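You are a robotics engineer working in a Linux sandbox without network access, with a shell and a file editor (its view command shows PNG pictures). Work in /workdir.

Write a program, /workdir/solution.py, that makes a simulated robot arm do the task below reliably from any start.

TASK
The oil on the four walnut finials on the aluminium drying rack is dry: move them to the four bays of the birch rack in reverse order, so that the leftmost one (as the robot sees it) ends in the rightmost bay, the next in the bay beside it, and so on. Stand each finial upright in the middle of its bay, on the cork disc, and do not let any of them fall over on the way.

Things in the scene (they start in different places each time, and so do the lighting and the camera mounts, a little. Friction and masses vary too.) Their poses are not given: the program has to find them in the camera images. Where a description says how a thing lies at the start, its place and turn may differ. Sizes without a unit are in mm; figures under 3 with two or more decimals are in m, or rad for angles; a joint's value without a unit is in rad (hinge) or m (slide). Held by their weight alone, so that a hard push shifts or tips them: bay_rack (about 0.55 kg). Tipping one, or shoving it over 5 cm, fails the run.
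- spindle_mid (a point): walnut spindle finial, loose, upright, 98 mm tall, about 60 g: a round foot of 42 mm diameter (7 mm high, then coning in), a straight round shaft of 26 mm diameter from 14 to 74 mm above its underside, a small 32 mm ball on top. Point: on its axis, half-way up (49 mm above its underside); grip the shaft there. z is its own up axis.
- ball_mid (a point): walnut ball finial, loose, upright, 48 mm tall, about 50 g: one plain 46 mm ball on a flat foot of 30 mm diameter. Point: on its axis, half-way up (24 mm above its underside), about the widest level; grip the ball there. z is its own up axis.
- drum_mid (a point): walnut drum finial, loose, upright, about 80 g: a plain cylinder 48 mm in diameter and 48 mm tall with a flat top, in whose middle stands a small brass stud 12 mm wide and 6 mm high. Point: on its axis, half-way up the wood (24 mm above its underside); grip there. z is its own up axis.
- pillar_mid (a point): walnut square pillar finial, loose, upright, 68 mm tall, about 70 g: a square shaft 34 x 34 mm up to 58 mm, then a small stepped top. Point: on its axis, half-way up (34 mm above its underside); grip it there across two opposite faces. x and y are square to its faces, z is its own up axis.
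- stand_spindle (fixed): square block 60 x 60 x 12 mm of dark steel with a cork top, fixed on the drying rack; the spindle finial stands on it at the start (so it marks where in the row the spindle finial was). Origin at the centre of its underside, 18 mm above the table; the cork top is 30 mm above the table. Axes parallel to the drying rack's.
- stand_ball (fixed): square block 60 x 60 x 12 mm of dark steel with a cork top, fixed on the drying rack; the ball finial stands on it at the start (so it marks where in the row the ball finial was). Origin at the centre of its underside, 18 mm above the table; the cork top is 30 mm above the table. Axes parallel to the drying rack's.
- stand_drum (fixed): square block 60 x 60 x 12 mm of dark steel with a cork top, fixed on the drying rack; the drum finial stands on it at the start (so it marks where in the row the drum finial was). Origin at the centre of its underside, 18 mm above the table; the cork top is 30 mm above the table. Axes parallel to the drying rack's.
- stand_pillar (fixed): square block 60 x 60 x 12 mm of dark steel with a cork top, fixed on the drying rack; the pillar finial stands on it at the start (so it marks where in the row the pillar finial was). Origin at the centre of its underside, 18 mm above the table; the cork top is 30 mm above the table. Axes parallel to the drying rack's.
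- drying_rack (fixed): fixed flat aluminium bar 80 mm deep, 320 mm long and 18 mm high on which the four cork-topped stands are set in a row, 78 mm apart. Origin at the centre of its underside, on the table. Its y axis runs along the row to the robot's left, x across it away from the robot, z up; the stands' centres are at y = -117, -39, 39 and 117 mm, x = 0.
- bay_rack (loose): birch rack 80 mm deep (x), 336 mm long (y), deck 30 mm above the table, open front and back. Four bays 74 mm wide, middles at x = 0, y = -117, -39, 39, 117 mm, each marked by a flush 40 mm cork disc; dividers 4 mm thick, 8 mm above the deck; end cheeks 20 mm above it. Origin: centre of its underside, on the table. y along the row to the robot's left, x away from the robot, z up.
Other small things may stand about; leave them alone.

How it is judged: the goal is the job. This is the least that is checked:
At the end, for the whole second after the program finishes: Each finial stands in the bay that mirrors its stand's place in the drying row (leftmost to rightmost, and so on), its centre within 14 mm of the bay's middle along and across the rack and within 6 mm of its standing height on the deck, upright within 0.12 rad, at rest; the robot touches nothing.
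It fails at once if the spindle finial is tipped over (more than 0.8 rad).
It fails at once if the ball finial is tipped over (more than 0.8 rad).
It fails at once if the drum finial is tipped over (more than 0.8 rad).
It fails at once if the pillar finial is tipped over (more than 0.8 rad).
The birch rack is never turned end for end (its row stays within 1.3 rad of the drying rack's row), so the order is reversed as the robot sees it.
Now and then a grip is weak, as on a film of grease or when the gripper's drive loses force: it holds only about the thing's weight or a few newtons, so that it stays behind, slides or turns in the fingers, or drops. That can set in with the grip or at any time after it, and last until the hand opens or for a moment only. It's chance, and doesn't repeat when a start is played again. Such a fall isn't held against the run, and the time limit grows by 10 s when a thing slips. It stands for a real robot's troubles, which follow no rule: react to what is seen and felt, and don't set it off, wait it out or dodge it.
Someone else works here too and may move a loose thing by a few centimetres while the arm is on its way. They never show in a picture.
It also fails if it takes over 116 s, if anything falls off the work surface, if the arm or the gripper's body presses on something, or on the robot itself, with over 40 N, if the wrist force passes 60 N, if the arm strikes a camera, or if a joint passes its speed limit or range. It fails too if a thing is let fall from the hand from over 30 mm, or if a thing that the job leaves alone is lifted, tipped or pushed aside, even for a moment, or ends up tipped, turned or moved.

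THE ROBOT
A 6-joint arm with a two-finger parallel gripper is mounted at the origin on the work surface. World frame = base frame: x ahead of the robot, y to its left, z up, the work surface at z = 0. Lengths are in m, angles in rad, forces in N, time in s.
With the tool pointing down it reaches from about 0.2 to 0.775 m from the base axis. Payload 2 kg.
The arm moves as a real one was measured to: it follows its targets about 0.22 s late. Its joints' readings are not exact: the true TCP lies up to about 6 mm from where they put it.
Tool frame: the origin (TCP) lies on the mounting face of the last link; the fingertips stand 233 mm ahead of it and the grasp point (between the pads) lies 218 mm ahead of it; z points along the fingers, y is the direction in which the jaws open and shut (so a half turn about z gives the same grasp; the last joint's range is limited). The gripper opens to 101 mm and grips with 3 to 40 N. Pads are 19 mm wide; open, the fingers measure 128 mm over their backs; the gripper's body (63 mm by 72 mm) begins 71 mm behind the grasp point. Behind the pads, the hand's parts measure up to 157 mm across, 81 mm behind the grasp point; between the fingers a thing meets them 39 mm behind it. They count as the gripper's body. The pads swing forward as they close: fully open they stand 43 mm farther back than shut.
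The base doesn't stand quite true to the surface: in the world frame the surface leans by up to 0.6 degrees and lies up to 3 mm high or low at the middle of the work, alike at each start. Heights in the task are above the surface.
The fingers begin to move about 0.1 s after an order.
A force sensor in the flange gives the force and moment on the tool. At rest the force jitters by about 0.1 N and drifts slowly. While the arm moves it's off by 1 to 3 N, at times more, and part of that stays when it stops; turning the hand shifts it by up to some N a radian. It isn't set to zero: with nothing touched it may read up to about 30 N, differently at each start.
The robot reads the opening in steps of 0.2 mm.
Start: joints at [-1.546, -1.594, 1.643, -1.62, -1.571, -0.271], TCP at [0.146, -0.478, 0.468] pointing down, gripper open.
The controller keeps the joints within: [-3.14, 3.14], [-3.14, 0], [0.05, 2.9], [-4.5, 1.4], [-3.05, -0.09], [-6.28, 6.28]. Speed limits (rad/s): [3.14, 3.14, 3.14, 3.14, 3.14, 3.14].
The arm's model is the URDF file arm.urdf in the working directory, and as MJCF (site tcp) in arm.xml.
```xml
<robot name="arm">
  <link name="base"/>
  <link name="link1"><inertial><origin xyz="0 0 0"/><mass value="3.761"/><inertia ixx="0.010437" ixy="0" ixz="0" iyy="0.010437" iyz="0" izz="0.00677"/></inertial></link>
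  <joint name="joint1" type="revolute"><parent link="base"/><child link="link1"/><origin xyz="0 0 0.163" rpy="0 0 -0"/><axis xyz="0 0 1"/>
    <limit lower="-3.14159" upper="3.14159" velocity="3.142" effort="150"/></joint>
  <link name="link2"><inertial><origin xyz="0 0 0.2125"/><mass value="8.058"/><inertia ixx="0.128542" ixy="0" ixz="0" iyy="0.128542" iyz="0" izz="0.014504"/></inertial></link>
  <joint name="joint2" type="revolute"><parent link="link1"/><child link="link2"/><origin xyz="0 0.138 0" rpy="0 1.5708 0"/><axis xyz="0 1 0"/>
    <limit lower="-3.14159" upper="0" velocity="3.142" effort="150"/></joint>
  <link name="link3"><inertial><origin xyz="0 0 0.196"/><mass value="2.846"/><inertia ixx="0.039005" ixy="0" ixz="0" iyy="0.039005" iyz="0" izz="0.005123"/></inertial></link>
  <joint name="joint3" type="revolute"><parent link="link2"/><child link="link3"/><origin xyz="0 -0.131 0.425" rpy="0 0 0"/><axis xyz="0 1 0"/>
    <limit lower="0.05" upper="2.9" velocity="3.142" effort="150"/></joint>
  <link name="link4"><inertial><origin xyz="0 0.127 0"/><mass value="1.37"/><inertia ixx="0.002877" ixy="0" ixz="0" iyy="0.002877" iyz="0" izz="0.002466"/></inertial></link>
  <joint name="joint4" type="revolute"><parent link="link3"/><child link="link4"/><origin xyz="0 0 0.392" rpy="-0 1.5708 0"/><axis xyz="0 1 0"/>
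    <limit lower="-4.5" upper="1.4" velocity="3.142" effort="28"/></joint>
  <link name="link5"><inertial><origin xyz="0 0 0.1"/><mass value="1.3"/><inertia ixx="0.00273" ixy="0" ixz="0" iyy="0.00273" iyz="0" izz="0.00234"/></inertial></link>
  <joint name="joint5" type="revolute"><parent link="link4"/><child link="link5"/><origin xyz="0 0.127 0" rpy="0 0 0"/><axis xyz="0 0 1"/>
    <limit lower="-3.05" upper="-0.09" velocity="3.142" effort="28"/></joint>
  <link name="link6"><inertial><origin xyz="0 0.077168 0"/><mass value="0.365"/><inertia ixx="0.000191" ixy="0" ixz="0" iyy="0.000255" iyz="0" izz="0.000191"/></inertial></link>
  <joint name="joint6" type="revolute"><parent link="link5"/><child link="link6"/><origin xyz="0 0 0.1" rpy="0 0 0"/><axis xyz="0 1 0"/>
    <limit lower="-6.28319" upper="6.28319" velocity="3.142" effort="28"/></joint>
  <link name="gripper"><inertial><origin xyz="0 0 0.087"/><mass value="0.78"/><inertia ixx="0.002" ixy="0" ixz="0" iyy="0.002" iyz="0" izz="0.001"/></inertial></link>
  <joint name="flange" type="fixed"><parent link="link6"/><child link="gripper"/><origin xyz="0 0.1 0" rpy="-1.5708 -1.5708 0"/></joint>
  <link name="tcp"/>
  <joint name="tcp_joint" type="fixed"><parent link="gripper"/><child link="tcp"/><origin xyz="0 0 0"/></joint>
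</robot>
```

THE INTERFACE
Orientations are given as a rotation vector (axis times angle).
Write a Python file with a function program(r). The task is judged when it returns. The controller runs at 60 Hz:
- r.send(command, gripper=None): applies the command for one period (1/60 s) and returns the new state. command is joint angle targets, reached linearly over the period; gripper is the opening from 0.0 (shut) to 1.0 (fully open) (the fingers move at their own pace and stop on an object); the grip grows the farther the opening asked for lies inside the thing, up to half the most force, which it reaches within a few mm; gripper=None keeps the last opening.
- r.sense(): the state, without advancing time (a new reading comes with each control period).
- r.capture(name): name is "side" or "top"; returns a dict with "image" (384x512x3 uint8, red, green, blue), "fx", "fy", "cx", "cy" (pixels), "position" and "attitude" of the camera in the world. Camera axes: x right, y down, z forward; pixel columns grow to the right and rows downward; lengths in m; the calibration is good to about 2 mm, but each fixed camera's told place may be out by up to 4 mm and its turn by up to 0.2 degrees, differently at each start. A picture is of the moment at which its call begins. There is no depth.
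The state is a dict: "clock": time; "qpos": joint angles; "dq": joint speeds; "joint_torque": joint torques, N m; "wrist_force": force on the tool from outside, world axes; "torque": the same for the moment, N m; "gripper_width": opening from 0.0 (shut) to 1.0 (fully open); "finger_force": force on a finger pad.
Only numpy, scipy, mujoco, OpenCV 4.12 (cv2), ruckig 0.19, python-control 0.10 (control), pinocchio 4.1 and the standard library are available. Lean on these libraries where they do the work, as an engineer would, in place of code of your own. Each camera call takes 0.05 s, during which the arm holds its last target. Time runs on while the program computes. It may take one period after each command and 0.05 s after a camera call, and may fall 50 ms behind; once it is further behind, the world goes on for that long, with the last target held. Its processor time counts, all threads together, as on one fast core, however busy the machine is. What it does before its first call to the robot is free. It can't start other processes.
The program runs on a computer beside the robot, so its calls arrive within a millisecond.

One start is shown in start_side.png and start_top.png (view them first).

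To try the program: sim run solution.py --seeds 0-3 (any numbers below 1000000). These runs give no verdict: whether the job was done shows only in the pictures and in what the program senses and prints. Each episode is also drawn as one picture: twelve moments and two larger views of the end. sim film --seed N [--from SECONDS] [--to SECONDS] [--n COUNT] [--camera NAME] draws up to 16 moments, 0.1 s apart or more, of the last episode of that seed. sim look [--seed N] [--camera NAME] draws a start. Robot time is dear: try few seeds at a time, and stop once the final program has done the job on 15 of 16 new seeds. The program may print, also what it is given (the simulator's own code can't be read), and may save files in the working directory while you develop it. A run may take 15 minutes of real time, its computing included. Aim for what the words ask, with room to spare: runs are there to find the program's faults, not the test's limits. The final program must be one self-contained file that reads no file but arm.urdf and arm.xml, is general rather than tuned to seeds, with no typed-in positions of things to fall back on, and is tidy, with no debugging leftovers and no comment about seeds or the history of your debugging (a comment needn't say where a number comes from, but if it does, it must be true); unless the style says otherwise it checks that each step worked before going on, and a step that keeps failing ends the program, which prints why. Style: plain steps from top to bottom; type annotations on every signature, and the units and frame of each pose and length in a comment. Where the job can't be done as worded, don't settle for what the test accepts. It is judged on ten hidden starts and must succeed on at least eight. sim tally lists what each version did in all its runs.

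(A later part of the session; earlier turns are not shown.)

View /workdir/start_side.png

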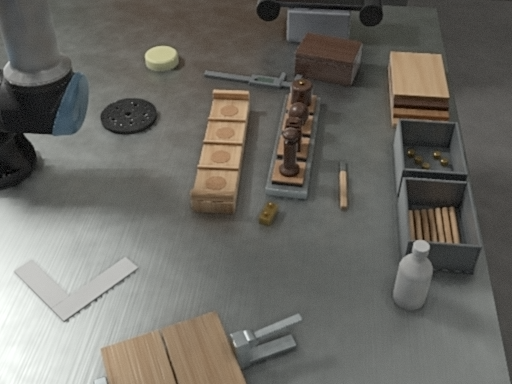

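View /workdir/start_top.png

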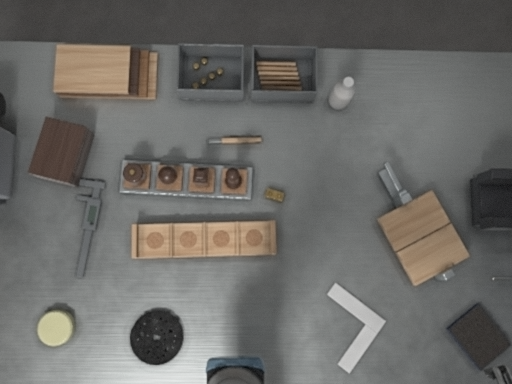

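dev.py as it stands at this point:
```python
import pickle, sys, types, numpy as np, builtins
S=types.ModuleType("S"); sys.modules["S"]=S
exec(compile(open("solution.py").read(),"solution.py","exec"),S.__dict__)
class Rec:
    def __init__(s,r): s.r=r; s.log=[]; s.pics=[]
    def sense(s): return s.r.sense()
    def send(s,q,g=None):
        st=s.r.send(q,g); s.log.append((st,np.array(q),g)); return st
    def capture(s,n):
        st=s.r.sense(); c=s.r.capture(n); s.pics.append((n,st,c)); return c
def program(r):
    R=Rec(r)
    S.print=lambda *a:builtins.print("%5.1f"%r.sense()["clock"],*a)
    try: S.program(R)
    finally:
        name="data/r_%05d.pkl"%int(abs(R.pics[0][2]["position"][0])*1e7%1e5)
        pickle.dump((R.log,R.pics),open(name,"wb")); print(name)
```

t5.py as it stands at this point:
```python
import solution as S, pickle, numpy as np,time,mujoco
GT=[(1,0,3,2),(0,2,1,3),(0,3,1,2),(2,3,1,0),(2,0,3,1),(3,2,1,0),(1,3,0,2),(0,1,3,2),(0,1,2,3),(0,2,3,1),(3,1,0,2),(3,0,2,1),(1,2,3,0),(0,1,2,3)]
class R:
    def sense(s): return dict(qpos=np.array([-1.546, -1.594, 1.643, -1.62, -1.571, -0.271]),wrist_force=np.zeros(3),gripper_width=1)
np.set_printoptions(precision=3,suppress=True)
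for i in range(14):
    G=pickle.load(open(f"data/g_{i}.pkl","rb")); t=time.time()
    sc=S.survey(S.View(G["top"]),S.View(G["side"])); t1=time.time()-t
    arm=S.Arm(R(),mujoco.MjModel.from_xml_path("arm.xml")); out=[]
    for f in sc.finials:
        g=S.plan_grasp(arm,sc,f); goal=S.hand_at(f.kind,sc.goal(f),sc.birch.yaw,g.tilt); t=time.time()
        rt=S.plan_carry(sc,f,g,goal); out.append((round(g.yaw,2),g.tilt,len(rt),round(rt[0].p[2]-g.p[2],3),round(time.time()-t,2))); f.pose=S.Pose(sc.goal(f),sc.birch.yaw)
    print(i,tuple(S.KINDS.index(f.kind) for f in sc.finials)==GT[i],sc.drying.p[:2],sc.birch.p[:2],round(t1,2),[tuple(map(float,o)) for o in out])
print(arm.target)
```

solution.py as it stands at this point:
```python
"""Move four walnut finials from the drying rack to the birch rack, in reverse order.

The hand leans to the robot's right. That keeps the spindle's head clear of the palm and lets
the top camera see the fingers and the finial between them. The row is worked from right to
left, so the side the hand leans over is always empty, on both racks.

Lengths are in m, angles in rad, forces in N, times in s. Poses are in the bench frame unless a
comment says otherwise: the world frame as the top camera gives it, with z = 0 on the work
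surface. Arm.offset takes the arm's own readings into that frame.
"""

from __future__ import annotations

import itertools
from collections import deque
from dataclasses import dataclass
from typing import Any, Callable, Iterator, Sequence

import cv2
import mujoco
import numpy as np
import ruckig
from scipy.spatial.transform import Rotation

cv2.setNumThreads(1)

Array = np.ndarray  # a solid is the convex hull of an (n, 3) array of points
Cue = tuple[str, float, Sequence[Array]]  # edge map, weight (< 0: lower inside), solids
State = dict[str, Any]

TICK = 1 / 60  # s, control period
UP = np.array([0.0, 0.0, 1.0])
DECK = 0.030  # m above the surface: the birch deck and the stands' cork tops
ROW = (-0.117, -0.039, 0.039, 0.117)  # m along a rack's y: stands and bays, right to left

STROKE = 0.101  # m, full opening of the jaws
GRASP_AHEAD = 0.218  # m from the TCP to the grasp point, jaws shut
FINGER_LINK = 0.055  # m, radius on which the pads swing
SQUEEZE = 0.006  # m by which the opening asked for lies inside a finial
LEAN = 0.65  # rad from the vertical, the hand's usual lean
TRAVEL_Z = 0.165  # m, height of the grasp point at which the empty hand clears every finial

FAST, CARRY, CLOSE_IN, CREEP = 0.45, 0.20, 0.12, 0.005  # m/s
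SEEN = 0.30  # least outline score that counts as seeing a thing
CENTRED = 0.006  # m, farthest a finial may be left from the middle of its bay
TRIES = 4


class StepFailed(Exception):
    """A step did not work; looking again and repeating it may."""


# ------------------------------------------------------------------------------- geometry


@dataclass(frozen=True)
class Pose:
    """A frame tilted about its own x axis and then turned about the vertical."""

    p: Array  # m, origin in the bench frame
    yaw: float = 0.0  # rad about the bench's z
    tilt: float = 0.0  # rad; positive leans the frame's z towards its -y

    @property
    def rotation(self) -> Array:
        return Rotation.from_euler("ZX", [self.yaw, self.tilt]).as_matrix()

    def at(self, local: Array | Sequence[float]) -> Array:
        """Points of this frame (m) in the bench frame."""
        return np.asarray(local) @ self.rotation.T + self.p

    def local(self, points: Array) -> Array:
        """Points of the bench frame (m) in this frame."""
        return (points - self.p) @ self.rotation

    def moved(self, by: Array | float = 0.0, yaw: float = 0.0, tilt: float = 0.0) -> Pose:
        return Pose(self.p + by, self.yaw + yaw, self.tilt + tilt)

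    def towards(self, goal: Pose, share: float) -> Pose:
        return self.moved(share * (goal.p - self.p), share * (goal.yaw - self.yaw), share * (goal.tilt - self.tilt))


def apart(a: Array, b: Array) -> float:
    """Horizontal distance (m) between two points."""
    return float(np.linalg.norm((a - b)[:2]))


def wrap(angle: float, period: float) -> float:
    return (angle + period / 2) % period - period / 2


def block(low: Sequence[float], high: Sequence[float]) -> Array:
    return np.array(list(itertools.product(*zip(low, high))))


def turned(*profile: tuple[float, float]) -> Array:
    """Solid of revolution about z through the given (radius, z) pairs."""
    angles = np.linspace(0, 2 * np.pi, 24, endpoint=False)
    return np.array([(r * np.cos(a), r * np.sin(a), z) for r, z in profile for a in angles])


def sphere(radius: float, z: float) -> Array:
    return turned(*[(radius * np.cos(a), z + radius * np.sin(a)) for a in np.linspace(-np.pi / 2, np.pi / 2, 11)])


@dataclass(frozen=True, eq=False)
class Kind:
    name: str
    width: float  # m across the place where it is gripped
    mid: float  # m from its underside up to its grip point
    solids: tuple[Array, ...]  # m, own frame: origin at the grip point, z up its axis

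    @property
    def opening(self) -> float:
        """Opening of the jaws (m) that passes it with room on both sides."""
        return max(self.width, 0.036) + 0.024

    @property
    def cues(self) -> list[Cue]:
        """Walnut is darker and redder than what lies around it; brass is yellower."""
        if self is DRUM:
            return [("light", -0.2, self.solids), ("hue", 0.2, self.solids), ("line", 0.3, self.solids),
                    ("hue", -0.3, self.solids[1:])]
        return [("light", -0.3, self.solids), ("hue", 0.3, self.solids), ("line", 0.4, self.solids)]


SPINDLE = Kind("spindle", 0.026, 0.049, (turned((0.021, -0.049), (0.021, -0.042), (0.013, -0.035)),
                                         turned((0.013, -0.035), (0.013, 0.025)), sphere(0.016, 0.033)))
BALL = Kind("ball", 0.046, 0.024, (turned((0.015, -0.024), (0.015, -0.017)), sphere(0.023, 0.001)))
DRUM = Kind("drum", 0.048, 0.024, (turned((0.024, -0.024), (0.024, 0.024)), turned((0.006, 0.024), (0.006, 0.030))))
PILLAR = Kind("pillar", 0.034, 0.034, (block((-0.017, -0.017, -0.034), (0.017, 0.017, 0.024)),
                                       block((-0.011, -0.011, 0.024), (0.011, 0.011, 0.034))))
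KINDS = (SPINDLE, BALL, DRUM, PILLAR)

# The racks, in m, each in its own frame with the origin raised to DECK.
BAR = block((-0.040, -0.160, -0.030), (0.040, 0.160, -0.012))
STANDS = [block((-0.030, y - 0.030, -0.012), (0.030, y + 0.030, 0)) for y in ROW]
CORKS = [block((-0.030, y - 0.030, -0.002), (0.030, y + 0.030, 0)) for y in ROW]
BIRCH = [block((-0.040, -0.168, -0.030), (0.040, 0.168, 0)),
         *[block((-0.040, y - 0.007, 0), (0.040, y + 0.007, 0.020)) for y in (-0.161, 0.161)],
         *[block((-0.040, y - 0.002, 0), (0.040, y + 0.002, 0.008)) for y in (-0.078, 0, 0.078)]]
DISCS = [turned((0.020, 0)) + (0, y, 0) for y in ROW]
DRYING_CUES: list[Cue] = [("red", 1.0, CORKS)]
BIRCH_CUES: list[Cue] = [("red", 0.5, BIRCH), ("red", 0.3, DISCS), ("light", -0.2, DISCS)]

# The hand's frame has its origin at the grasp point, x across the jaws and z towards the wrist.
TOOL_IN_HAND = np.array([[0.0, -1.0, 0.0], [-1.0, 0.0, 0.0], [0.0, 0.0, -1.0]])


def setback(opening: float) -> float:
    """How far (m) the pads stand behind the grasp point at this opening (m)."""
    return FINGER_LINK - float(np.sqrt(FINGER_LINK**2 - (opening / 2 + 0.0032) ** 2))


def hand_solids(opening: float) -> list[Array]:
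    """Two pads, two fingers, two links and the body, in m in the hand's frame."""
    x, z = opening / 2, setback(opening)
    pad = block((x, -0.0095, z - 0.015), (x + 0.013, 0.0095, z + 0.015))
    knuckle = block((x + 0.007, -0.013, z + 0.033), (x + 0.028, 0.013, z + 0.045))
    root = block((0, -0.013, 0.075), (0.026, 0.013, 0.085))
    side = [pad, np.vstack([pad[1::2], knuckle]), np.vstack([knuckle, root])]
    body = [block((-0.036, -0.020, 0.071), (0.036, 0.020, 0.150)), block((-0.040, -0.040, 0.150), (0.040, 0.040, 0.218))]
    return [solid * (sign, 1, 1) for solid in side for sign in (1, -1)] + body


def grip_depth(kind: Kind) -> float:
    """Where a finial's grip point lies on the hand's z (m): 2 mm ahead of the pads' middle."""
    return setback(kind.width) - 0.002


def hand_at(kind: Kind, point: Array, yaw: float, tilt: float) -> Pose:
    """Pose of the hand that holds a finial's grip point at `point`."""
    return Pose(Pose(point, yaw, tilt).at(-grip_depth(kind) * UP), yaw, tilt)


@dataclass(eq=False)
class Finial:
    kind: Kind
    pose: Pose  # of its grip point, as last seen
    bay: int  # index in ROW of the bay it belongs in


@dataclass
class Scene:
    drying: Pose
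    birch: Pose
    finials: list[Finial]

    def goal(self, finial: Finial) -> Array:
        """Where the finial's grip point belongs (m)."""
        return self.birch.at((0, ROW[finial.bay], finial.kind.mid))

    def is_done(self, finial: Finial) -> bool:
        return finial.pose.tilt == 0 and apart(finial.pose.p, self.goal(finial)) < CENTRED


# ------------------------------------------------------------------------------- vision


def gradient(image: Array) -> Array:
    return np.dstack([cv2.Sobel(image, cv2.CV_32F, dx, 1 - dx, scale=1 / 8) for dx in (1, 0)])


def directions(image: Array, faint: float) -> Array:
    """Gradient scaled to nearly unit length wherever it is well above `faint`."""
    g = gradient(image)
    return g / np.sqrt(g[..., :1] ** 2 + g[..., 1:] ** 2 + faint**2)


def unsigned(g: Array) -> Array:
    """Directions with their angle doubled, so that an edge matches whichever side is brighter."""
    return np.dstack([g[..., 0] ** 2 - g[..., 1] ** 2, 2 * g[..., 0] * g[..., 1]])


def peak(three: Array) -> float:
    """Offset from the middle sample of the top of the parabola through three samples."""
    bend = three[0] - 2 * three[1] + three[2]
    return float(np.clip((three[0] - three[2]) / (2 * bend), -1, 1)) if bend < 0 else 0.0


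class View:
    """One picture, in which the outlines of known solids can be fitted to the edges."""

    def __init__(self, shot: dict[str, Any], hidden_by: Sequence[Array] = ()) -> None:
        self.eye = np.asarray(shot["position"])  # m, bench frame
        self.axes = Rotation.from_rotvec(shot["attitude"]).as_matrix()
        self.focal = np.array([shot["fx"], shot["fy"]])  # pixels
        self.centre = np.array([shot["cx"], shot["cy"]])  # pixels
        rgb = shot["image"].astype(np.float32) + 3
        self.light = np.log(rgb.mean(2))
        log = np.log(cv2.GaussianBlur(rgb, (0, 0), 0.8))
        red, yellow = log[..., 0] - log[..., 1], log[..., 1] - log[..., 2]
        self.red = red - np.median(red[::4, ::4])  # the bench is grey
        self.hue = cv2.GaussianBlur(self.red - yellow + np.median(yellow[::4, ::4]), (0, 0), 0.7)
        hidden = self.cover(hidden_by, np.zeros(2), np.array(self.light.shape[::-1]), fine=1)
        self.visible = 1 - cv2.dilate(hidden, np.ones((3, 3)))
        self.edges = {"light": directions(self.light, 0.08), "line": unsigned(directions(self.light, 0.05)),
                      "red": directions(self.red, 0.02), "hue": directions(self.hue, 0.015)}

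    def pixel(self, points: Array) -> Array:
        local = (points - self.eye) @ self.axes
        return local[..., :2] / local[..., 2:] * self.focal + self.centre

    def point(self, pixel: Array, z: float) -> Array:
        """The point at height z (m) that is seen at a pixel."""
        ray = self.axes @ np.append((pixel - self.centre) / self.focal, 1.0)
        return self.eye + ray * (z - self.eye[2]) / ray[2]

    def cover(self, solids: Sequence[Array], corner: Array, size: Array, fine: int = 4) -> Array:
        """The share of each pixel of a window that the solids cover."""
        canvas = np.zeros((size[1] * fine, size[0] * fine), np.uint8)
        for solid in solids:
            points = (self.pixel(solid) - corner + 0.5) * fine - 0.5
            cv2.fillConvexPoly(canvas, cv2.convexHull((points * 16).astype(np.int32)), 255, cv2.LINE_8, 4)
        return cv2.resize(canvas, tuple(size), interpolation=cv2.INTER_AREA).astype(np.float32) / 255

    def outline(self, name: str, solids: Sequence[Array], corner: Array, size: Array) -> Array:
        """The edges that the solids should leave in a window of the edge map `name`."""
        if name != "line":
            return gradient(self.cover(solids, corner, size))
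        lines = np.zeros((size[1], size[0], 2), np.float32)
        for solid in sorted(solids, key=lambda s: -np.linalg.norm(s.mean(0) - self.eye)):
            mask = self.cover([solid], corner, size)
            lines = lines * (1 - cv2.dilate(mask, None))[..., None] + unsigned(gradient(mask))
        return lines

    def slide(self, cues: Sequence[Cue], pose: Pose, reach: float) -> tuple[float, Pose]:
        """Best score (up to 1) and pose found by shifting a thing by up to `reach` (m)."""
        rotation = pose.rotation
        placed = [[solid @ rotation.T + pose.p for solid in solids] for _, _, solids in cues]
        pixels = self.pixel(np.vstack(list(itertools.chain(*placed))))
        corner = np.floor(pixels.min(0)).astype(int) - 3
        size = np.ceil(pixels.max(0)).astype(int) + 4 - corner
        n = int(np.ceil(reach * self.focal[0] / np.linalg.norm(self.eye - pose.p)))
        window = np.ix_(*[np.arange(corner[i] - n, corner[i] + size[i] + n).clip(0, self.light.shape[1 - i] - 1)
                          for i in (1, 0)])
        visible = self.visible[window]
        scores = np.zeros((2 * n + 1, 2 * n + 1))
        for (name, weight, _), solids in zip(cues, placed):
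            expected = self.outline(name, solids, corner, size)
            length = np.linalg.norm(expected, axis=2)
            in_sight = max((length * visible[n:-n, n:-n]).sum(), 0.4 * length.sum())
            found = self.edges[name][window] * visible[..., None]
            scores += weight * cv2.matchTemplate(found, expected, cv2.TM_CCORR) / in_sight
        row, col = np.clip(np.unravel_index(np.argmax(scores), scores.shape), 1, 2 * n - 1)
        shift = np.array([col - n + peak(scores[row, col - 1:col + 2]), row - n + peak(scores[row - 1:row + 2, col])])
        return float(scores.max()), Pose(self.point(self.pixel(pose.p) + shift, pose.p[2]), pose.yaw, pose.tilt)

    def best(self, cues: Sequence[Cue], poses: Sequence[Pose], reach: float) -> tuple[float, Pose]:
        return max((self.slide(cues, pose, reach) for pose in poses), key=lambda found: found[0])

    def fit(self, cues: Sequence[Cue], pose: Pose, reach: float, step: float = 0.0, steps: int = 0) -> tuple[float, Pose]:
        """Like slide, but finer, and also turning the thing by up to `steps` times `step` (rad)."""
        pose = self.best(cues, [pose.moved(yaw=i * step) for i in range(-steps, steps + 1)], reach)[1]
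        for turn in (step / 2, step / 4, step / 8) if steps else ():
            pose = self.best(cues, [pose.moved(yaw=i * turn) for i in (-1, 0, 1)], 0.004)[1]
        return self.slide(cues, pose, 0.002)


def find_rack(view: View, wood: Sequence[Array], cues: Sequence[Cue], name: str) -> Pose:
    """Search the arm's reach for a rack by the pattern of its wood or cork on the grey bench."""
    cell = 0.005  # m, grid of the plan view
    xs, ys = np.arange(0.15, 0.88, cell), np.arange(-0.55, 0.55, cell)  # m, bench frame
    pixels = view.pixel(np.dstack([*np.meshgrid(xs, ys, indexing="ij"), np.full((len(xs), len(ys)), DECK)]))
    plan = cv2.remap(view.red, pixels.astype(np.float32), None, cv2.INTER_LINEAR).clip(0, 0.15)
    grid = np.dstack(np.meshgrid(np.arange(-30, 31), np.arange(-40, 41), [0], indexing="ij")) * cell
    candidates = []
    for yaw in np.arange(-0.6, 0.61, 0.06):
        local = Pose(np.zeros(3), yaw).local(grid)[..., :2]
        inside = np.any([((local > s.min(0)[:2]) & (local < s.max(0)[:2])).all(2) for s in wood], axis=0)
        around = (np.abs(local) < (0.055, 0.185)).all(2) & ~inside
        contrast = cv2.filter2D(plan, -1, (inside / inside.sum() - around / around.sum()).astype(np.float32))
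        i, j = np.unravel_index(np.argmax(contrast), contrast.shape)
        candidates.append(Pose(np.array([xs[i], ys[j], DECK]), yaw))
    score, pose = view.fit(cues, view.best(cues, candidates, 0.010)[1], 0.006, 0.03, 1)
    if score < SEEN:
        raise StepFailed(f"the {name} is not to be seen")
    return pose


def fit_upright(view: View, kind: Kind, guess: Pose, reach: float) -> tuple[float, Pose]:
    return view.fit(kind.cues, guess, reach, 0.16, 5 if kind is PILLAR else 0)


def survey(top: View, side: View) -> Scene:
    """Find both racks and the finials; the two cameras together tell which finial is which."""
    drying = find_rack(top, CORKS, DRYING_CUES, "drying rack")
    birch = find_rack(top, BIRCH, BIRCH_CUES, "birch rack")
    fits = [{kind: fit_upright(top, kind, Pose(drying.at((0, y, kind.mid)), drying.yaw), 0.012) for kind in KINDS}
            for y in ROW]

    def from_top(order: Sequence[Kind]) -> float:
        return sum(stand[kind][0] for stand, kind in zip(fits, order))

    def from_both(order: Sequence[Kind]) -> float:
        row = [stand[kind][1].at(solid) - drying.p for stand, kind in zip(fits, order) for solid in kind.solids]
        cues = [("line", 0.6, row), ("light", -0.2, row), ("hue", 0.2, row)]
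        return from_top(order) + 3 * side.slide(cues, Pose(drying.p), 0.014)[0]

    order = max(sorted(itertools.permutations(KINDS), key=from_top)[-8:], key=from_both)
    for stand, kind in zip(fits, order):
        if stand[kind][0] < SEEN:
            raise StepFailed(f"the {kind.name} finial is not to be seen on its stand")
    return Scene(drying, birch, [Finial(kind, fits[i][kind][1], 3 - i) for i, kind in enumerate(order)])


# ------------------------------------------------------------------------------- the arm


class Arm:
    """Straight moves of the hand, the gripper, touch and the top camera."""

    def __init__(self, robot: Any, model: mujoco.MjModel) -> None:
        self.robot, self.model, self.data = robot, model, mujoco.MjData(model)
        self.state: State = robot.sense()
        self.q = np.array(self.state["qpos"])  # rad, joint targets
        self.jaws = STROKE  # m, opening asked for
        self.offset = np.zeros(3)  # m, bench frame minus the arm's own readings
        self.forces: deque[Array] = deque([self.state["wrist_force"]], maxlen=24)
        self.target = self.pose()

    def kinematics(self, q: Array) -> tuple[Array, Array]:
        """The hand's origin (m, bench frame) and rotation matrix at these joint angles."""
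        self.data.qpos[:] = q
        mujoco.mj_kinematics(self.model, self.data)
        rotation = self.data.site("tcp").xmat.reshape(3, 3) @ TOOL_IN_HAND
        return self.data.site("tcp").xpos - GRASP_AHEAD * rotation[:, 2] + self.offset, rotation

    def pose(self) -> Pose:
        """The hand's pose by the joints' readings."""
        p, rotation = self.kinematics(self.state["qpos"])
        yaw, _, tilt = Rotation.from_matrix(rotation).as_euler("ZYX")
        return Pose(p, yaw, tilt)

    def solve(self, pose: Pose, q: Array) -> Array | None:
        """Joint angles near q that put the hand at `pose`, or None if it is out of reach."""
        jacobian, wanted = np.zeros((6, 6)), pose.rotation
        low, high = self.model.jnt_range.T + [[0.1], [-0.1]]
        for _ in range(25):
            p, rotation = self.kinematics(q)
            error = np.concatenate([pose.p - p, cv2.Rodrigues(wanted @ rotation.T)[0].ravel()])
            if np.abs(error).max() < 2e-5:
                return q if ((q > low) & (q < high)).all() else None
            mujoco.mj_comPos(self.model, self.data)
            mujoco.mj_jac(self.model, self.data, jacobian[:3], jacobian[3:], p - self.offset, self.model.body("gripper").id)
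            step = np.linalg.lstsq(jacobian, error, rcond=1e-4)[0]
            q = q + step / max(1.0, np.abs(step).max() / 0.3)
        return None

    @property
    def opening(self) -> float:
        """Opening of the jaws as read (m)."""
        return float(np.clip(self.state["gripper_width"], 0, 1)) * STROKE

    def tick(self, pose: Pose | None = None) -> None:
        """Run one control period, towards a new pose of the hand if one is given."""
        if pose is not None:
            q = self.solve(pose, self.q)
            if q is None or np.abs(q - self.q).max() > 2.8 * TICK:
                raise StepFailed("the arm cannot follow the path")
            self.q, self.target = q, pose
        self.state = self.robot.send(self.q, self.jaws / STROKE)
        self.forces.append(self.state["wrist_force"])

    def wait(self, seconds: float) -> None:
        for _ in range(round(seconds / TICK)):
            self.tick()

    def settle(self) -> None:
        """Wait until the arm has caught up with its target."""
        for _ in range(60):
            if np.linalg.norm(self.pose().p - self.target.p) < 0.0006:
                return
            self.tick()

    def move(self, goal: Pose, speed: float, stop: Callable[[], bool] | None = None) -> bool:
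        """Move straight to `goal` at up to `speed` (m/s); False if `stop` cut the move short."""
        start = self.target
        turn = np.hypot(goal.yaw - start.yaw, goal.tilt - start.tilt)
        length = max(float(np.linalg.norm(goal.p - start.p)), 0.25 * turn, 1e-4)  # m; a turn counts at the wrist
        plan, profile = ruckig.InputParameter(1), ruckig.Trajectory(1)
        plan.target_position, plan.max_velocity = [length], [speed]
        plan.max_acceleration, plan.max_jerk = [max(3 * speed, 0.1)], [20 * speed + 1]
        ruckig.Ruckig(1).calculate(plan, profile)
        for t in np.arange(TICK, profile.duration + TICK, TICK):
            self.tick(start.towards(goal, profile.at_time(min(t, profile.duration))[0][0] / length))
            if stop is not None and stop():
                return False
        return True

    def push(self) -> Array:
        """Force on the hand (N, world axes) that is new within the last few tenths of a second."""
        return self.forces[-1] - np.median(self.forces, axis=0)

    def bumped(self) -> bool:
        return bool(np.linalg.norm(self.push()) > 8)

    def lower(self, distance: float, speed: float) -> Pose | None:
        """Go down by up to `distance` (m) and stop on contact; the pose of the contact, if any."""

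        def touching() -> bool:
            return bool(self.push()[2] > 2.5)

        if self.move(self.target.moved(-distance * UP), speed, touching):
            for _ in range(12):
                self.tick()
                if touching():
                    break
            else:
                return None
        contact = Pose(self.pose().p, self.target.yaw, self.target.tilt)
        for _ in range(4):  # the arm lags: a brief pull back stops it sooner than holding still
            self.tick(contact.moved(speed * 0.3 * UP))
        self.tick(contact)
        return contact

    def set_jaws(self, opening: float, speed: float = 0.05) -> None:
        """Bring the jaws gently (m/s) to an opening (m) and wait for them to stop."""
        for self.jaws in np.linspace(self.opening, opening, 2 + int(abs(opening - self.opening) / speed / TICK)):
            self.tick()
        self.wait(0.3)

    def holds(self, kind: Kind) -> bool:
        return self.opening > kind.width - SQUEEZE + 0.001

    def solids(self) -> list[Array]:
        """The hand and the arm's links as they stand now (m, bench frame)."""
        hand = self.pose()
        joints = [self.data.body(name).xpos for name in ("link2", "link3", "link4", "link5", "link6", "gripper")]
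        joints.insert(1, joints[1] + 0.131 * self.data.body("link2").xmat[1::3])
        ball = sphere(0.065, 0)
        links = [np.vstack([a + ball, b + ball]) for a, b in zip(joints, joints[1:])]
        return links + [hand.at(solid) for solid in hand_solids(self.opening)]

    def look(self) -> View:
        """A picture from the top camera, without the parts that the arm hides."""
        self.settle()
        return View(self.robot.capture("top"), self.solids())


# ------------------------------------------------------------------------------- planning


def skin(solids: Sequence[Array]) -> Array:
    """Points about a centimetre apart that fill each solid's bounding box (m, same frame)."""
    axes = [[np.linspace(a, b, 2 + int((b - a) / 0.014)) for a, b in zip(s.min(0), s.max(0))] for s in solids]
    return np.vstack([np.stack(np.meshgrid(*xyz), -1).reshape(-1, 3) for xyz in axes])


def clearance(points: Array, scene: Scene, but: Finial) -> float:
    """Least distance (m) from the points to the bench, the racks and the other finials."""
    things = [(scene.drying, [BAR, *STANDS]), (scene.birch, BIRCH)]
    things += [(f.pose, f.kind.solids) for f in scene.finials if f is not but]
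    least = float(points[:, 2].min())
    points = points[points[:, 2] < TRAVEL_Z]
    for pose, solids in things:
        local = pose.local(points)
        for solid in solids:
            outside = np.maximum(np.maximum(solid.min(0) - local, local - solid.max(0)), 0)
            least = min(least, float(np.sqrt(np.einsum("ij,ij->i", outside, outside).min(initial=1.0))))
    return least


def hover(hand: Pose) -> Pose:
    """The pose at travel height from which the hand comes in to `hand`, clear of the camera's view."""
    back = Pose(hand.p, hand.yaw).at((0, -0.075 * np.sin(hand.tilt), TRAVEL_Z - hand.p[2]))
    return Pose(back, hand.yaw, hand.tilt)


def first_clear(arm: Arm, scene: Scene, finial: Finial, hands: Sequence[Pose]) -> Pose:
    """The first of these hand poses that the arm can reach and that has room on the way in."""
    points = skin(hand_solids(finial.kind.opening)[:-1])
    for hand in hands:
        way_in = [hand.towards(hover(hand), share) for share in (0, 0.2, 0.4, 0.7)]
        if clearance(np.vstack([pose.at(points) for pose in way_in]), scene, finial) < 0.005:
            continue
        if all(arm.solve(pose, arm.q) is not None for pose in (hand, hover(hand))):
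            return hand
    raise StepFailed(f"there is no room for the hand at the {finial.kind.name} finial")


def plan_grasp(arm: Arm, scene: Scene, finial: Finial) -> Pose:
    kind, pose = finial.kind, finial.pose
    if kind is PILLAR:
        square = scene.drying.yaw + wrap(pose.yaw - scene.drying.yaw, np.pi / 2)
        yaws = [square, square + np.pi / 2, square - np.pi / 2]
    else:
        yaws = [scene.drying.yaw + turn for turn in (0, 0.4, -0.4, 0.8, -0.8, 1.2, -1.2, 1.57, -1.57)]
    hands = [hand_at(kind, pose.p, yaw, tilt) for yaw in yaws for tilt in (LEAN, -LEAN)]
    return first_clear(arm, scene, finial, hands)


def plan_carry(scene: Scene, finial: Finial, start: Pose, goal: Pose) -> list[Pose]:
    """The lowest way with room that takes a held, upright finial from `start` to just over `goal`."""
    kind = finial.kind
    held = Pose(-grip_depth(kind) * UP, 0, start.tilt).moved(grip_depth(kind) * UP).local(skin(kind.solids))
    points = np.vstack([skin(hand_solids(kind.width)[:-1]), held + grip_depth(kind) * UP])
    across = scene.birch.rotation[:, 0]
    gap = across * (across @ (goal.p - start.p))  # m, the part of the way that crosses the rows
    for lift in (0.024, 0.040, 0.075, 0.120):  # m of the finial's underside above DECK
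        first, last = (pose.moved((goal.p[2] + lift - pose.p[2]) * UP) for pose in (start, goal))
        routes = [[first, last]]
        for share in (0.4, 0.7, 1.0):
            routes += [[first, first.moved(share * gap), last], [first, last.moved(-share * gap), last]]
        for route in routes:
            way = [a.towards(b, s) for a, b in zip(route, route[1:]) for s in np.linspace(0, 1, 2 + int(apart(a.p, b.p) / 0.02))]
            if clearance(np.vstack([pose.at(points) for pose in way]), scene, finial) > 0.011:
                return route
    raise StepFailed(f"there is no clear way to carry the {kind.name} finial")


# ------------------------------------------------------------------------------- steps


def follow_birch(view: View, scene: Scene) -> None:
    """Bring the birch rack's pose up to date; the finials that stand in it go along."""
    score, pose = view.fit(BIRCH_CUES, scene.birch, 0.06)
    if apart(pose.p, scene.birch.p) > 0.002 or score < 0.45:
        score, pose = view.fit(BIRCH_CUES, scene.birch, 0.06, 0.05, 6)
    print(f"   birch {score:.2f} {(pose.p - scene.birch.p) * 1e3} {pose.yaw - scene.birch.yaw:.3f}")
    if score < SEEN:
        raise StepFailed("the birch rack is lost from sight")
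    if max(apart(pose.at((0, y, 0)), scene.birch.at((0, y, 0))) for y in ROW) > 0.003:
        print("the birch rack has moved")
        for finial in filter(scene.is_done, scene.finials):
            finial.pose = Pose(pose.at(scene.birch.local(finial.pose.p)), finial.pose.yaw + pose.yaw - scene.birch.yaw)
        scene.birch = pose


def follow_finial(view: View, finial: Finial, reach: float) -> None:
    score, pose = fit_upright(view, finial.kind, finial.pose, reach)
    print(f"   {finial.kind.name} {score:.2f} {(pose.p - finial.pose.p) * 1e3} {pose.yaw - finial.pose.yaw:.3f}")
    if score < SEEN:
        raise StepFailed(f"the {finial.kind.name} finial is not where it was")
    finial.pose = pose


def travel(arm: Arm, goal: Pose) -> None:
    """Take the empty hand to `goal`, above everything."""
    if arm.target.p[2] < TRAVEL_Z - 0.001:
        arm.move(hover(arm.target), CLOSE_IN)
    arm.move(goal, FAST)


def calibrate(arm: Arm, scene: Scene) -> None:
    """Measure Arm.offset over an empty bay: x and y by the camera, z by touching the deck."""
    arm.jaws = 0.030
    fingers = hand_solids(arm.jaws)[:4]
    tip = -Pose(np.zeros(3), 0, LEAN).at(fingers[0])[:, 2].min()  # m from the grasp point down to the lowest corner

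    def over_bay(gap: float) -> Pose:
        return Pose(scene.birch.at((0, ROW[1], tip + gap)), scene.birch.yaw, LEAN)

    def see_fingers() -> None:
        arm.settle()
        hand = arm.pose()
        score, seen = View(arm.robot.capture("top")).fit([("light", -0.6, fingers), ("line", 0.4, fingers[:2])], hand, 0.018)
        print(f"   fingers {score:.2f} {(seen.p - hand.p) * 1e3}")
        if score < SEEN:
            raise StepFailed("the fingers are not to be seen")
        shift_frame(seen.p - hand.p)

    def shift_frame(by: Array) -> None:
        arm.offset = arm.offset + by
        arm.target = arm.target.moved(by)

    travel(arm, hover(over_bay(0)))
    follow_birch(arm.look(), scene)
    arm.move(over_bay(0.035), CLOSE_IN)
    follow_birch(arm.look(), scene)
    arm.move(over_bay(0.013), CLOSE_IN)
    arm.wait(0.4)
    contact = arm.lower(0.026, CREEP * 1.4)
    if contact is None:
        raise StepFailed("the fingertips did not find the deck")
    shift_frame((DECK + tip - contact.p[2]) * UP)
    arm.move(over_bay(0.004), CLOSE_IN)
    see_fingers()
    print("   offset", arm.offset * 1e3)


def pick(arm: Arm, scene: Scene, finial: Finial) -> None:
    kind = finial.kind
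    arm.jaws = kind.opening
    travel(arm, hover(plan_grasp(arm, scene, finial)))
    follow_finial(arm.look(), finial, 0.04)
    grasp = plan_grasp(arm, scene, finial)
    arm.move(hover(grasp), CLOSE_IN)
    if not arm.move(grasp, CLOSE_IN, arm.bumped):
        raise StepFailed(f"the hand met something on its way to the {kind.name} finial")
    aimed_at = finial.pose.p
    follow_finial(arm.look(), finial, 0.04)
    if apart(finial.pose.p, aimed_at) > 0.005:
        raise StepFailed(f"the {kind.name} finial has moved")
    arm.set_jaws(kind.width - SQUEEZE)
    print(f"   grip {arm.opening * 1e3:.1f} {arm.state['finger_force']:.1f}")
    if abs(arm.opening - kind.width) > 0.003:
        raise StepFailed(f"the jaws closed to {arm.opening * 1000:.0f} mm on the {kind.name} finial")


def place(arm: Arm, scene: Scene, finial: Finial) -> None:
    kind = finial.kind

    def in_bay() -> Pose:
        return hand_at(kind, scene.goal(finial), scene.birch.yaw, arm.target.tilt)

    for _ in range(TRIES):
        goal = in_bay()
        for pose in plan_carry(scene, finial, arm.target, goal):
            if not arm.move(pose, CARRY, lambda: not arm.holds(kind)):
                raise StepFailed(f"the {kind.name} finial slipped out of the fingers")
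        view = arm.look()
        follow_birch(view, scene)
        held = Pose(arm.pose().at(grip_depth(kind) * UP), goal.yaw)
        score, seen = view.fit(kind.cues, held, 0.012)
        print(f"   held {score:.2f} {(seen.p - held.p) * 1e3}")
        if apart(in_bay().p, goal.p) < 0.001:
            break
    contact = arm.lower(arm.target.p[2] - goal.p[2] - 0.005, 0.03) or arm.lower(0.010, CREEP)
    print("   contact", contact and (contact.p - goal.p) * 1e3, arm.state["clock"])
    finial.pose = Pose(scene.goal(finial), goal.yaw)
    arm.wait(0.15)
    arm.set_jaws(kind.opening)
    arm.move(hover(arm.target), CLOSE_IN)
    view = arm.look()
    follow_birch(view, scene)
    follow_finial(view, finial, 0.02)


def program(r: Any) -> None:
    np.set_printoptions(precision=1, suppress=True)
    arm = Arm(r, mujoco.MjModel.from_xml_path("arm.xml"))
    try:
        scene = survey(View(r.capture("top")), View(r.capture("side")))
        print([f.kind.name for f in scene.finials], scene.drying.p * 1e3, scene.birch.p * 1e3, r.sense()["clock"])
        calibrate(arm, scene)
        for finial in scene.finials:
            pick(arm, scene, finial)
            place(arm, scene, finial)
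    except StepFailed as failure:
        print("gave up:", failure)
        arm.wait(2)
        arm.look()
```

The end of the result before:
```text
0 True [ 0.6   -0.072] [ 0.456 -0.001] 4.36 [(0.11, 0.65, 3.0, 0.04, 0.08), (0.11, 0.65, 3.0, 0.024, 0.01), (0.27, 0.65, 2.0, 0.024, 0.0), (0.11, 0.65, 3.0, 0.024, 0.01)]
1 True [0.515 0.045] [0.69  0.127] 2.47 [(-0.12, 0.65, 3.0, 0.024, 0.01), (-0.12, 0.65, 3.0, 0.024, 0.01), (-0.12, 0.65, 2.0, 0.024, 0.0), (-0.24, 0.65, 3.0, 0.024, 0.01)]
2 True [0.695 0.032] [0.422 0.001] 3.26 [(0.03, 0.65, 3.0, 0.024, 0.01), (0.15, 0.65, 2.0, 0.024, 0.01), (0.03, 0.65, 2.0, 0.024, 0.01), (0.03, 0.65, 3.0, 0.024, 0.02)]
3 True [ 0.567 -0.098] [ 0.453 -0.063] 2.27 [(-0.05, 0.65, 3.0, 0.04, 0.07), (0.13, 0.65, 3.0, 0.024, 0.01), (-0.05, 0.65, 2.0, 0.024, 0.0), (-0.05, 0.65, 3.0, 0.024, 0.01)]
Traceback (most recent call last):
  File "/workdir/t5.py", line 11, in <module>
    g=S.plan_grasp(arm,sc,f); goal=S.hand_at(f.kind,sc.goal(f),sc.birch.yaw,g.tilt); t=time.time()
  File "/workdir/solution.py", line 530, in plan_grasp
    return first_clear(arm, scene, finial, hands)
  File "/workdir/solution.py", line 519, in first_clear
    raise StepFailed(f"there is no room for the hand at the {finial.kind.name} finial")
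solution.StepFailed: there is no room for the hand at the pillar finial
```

```bash
cd /workdir; wc -l solution.py; cat > t6.py <<'E'
exec(open("t5.py").read().split("for i in")[0])
import cProfile
G=pickle.load(open(f"data/g_4.pkl","rb"))
cProfile.run('sc=S.survey(S.View(G["top"]),S.View(G["side"]))',"prof")
import pstats; pstats.Stats("prof").sort_stats("cumtime").print_stats(14)
arm=S.Arm(R(),mujoco.MjModel.from_xml_path("arm.xml"))
for f in sc.finials:
    h=S.hand_at(f.kind,f.pose.p,f.pose.yaw,.65)
    print(f.kind.name,f.pose,S.clearance(h.at(S.skin(S.hand_solids(f.kind.opening)[:-1])),sc,f),arm.solve(h,arm.q)); f.pose=S.Pose(sc.goal(f),sc.birch.yaw)
E
python3 t6.py
```

```text
683 solution.py
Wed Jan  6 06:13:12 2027    prof

         69581 function calls (69137 primitive calls) in 4.132 seconds

   Ordered by: cumulative time
   List reduced from 189 to 14 due to restriction <14>

   ncalls  tottime  percall  cumtime  percall filename:lineno(function)
        1    0.000    0.000    4.133    4.133 {built-in method builtins.exec}
        1    0.002    0.002    4.133    4.133 <string>:1(<module>)
        1    0.000    0.000    2.467    2.467 /workdir/solution.py:325(survey)
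      184    0.122    0.001    2.044    0.011 /workdir/solution.py:267(slide)
   531/95    0.001    0.000    1.907    0.020 {built-in method builtins.max}
       38    0.000    0.000    1.685    0.044 /workdir/solution.py:289(best)
      196    0.003    0.000    1.684    0.009 /workdir/solution.py:290(<genexpr>)
        2    0.491    0.246    1.663    0.832 /workdir/solution.py:224(__init__)
      492    1.605    0.003    1.605    0.003 {matchTemplate}
        2    0.033    0.016    1.391    0.696 /workdir/solution.py:300(find_rack)
       18    0.001    0.000    1.204    0.067 /workdir/solution.py:292(fit)
        8    0.668    0.084    0.986    0.123 /workdir/solution.py:204(directions)
       16    0.000    0.000    0.852    0.053 /workdir/solution.py:321(fit_upright)
      680    0.004    0.000    0.358    0.001 /workdir/solution.py:200(gradient)


drum Pose(p=array([ 0.538, -0.206,  0.054]), yaw=np.float64(-0.09750000000000045), tilt=0.0) 0.015244778911254378 [-0.857 -1.069  1.563 -1.583 -1.116  0.698]
spindle Pose(p=array([ 0.545, -0.127,  0.079]), yaw=np.float64(-0.09750000000000045), tilt=0.0) 0.03983614545664554 [-0.763 -1.178  1.659 -1.613 -1.075  0.792]
pillar Pose(p=array([ 0.554, -0.053,  0.064]), yaw=np.float64(0.0024999999999995547), tilt=0.0) 0.0 [-0.638 -1.179  1.71  -1.676 -1.064  0.819]
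ball Pose(p=array([0.559, 0.029, 0.054]), yaw=np.float64(-0.09750000000000045), tilt=0.0) 0.0 [-0.527 -1.244  1.877 -1.897 -0.988  1.049]
```

```bash
cd /workdir; cat > t6.py <<'E'
exec(open("t5.py").read().split("for i in")[0])
for i in range(14):
    G=pickle.load(open(f"data/g_{i}.pkl","rb"))
    t=time.process_time();v=S.View(G["top"]);t1=time.process_time()-t
    b=S.find_rack(v,S.BIRCH,S.BIRCH_CUES,"b");d=S.find_rack(v,S.CORKS,S.DRYING_CUES,"b")
    print(i,round(t1,2),b.p,v.slide(S.BIRCH_CUES,b,.004)[0],d.p,v.slide(S.DRYING_CUES,d,.004)[0],v.slide(S.BIRCH_CUES,d,.01)[0],v.slide(S.DRYING_CUES,b,.01)[0])
E
python3 t6.py
```

```text
0 1.26 [ 0.456 -0.001  0.03 ] 0.6626843735575676 [ 0.6   -0.072  0.03 ] 0.8537904620170593 0.30951227992773056 0.4007101058959961
1 0.78 [0.69  0.127 0.03 ] 0.6685612052679062 [0.515 0.045 0.03 ] 0.8306243419647217 0.3753887787461281 0.38676971197128296
2 0.02 [0.422 0.001 0.03 ] 0.6617388725280762 [0.695 0.032 0.03 ] 0.8273800611495972 0.2601358890533447 0.38124513626098633
3 0.21 [ 0.453 -0.063  0.03 ] 0.5281892791390419 [ 0.567 -0.098  0.03 ] 0.8370243310928345 0.32234546914696693 0.38115379214286804
4 0.02 [ 0.535 -0.103  0.03 ] 0.3431934081017971 [ 0.547 -0.089  0.03 ] 0.8314765095710754 0.3366209454834461 0.8075212240219116
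5 0.02 [ 0.673 -0.137  0.03 ] 0.6709741353988647 [ 0.514 -0.098  0.03 ] 0.8132910132408142 0.35422734916210175 0.3889521658420563
6 0.02 [0.432 0.034 0.03 ] 0.6736115664243698 [0.581 0.004 0.03 ] 0.8457781672477722 0.33122121170163155 0.38547056913375854
7 0.33 [0.708 0.093 0.03 ] 0.5365383327007294 [0.527 0.055 0.03 ] 0.7663215398788452 0.3161766454577446 0.2671853005886078
8 0.02 [ 0.636 -0.049  0.03 ] 0.6432698965072632 [0.423 0.036 0.03 ] 0.844727635383606 0.34478532522916794 0.3451632857322693
9 0.05 [ 0.436 -0.085  0.03 ] 0.5403233841061592 [0.638 0.012 0.03 ] 0.7952407598495483 0.38624249398708344 0.35504812002182007
10 0.02 [0.654 0.057 0.03 ] 0.5591926798224449 [0.453 0.028 0.03 ] 0.7876728773117065 0.310828760266304 0.31651630997657776
11 0.12 [0.705 0.031 0.03 ] 0.7186862528324127 [ 0.478 -0.012  0.03 ] 0.8213908076286316 0.3468286544084549 0.37398993968963623
12 0.15 [ 0.508 -0.04   0.03 ] 0.6408006437122822 [0.644 0.043 0.03 ] 0.845034122467041 0.3367348611354828 0.4431529939174652
13 0.02 [ 0.443 -0.039  0.03 ] 0.6318233236670494 [ 0.565 -0.004  0.03 ] 0.8213257789611816 0.34386681765317917 0.3711335062980652
```

```bash
cd /workdir; python3 - <<'E'
s=open("solution.py").read()
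a=s.index("    candidates = []\n    for yaw in np.arange(-0.6"); b=s.index("        raise StepFailed(f\"the {name} is not")
s=s[:a]+'''    yaws = np.arange(-0.6, 0.61, 0.06)
    contrast = np.zeros((len(yaws), *plan.shape))
    for k, yaw in enumerate(yaws):
        local = Pose(np.zeros(3), yaw).local(grid)[..., :2]
        inside = np.any([((local > s.min(0)[:2]) & (local < s.max(0)[:2])).all(2) for s in wood], axis=0)
        around = (np.abs(local) < (0.055, 0.185)).all(2) & ~inside
        contrast[k] = cv2.filter2D(plan, -1, (inside / inside.sum() - around / around.sum()).astype(np.float32))
    candidates = []
    for _ in range(4):
        k, i, j = np.unravel_index(np.argmax(contrast), contrast.shape)
        candidates.append(Pose(np.array([xs[i], ys[j], DECK]), yaws[k]))
        contrast[:, max(i - 10, 0):i + 11, max(j - 30, 0):j + 31] = 0
    score, pose = view.fit(cues, view.best(cues, candidates, 0.015)[1], 0.015, 0.03, 2)
    if score < SEEN:
'''+s[b:]
open("solution.py","w").write(s)
E
python3 t5.py | cut -c1-200 && sim run dev.py --seeds 0-1
```

```text
0 True [ 0.6   -0.072] [ 0.456 -0.001] 2.79 [(0.11, 0.65, 3.0, 0.04, 0.12), (0.11, 0.65, 3.0, 0.024, 0.01), (0.27, 0.65, 2.0, 0.024, 0.01), (0.11, 0.65, 3.0, 0.024, 0.02)]
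1 True [0.515 0.045] [0.69  0.127] 5.11 [(-0.12, 0.65, 3.0, 0.024, 0.01), (-0.12, 0.65, 3.0, 0.024, 0.01), (-0.12, 0.65, 2.0, 0.024, 0.0), (-0.24, 0.65, 3.0, 0.024, 0.01)]
2 True [0.695 0.032] [0.422 0.001] 2.13 [(0.03, 0.65, 3.0, 0.024, 0.02), (0.15, 0.65, 2.0, 0.024, 0.01), (0.03, 0.65, 2.0, 0.024, 0.01), (0.03, 0.65, 3.0, 0.024, 0.03)]
3 True [ 0.567 -0.098] [ 0.453 -0.063] 2.76 [(-0.05, 0.65, 3.0, 0.04, 0.12), (0.13, 0.65, 3.0, 0.024, 0.01), (-0.05, 0.65, 2.0, 0.024, 0.01), (-0.05, 0.65, 3.0, 0.024, 0.02)]
4 True [ 0.547 -0.089] [ 0.68  -0.027] 1.83 [(-0.1, 0.65, 3.0, 0.04, 0.08), (-0.1, 0.65, 3.0, 0.024, 0.01), (0.0, 0.65, 2.0, 0.024, 0.0), (-0.1, 0.65, 3.0, 0.024, 0.02)]
5 True [ 0.514 -0.098] [ 0.673 -0.137] 2.26 [(-0.05, 0.65, 3.0, 0.024, 0.01), (-0.11, 0.65, 2.0, 0.024, 0.0), (-0.11, 0.65, 3.0, 0.024, 0.01), (-0.11, 0.65, 3.0, 0.024, 0.01)]
6 True [0.581 0.004] [0.432 0.034] 1.76 [(-0.07, 0.65, 3.0, 0.04, 0.07), (0.05, 0.65, 2.0, 0.024, 0.0), (-0.07, 0.65, 2.0, 0.024, 0.0), (-0.07, 0.65, 3.0, 0.024, 0.02)]
7 True [0.527 0.055] [0.708 0.093] 2.21 [(-0.02, 0.65, 3.0, 0.024, 0.02), (-0.02, 0.65, 3.0, 0.024, 0.01), (0.24, 0.65, 2.0, 0.024, 0.0), (-0.02, 0.65, 3.0, 0.024, 0.02)]
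8 True [0.423 0.036] [ 0.636 -0.049] 1.85 [(0.06, 0.65, 3.0, 0.024, 0.01), (0.06, 0.65, 2.0, 0.024, 0.0), (0.06, 0.65, 3.0, 0.024, 0.02), (0.2, 0.65, 3.0, 0.024, 0.03)]
9 True [0.638 0.012] [ 0.435 -0.085] 2.49 [(0.06, 0.65, 3.0, 0.024, 0.01), (0.06, 0.65, 2.0, 0.024, 0.01), (0.14, 0.65, 3.0, 0.024, 0.02), (0.06, 0.65, 3.0, 0.024, 0.03)]
10 True [0.453 0.028] [0.654 0.057] 2.22 [(0.11, 0.65, 3.0, 0.024, 0.02), (-0.09, 0.65, 2.0, 0.024, 0.01), (-0.09, 0.65, 2.0, 0.024, 0.01), (-0.09, 0.65, 3.0, 0.024, 0.02)]
11 True [ 0.478 -0.012] [0.705 0.031] 2.88 [(-0.37, 0.65, 3.0, 0.024, 0.03), (-0.11, 0.65, 3.0, 0.024, 0.01), (-0.11, 0.65, 2.0, 0.024, 0.01), (-0.11, 0.65, 3.0, 0.024, 0.03)]
12 True [0.644 0.043] [ 0.508 -0.04 ] 2.72 [(-0.08, 0.65, 3.0, 0.024, 0.01), (-0.08, 0.65, 2.0, 0.024, 0.0), (-0.18, 0.65, 3.0, 0.024, 0.02), (-0.08, 0.65, 3.0, 0.024, 0.02)]
13 True [ 0.565 -0.004] [ 0.443 -0.039] 2.24 [(-0.06, 0.65, 3.0, 0.024, 0.01), (-0.06, 0.65, 2.0, 0.024, 0.0), (-0.06, 0.65, 3.0, 0.024, 0.02), (0.0, 0.65, 3.0, 0.024, 0.03)]
Pose(p=array([ 0.146, -0.478,  0.251]), yaw=np.float64(0.29579996276344156), tilt=np.float64(-0.00013463836728067058))
seed 0: ran (22.57 s, 1.89 s of it while the program computed)
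  peaks (forces smoothed over 0.04 s; joint_speed as a share of its limit): {'wrist_N': 5.81, 'joint_speed': 0.29}
  printed:
      1.6 ['spindle', 'drum', 'ball', 'pillar'] [514.7  45.1  30. ] [689.7 127.1  30. ] 1.625
      4.3    birch 0.66 [-0.1  0.   0. ] 0.000
      5.9    birch 0.67 [-0.1  0.4  0. ] 0.000
      9.1    fingers 0.40 [1.  1.9 0. ]
      9.1    offset [ 1.   1.9 -4.3]
     12.1    spindle 0.64 [0.3 0.2 0. ] 0.000
     13.8    spindle 0.62 [0.4 0.1 0. ] 0.000
     15.0    grip 25.3 17.2
     19.2    birch 0.28 [-3.4  5.4 -0. ] -0.031
     19.2 gave up: the birch rack is lost from sight
    data/r_75531.pkl
seed 1: ran (12.66 s, 2.39 s of it while the program computed)
  peaks (forces smoothed over 0.04 s; joint_speed as a share of its limit): {'wrist_N': 7.19, 'joint_speed': 0.29}
  printed:
      2.3 ['ball', 'spindle', 'pillar', 'drum'] [599.6 -72.   30. ] [456.   -0.9  30. ] 2.275
      4.5    birch 0.64 [-0.5  0.2  0. ] 0.000
      6.1    birch 0.62 [-0.4  0.5  0. ] 0.000
      9.3    fingers 0.26 [-4.9 10.7 -0. ]
      9.3 gave up: the fingers are not to be seen
    data/r_27036.pkl
seed 0 drawn, picture: /workdir/pics/film_17_0.png
seed 1 drawn, picture: /workdir/pics/film_17_1.png
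2 run
```

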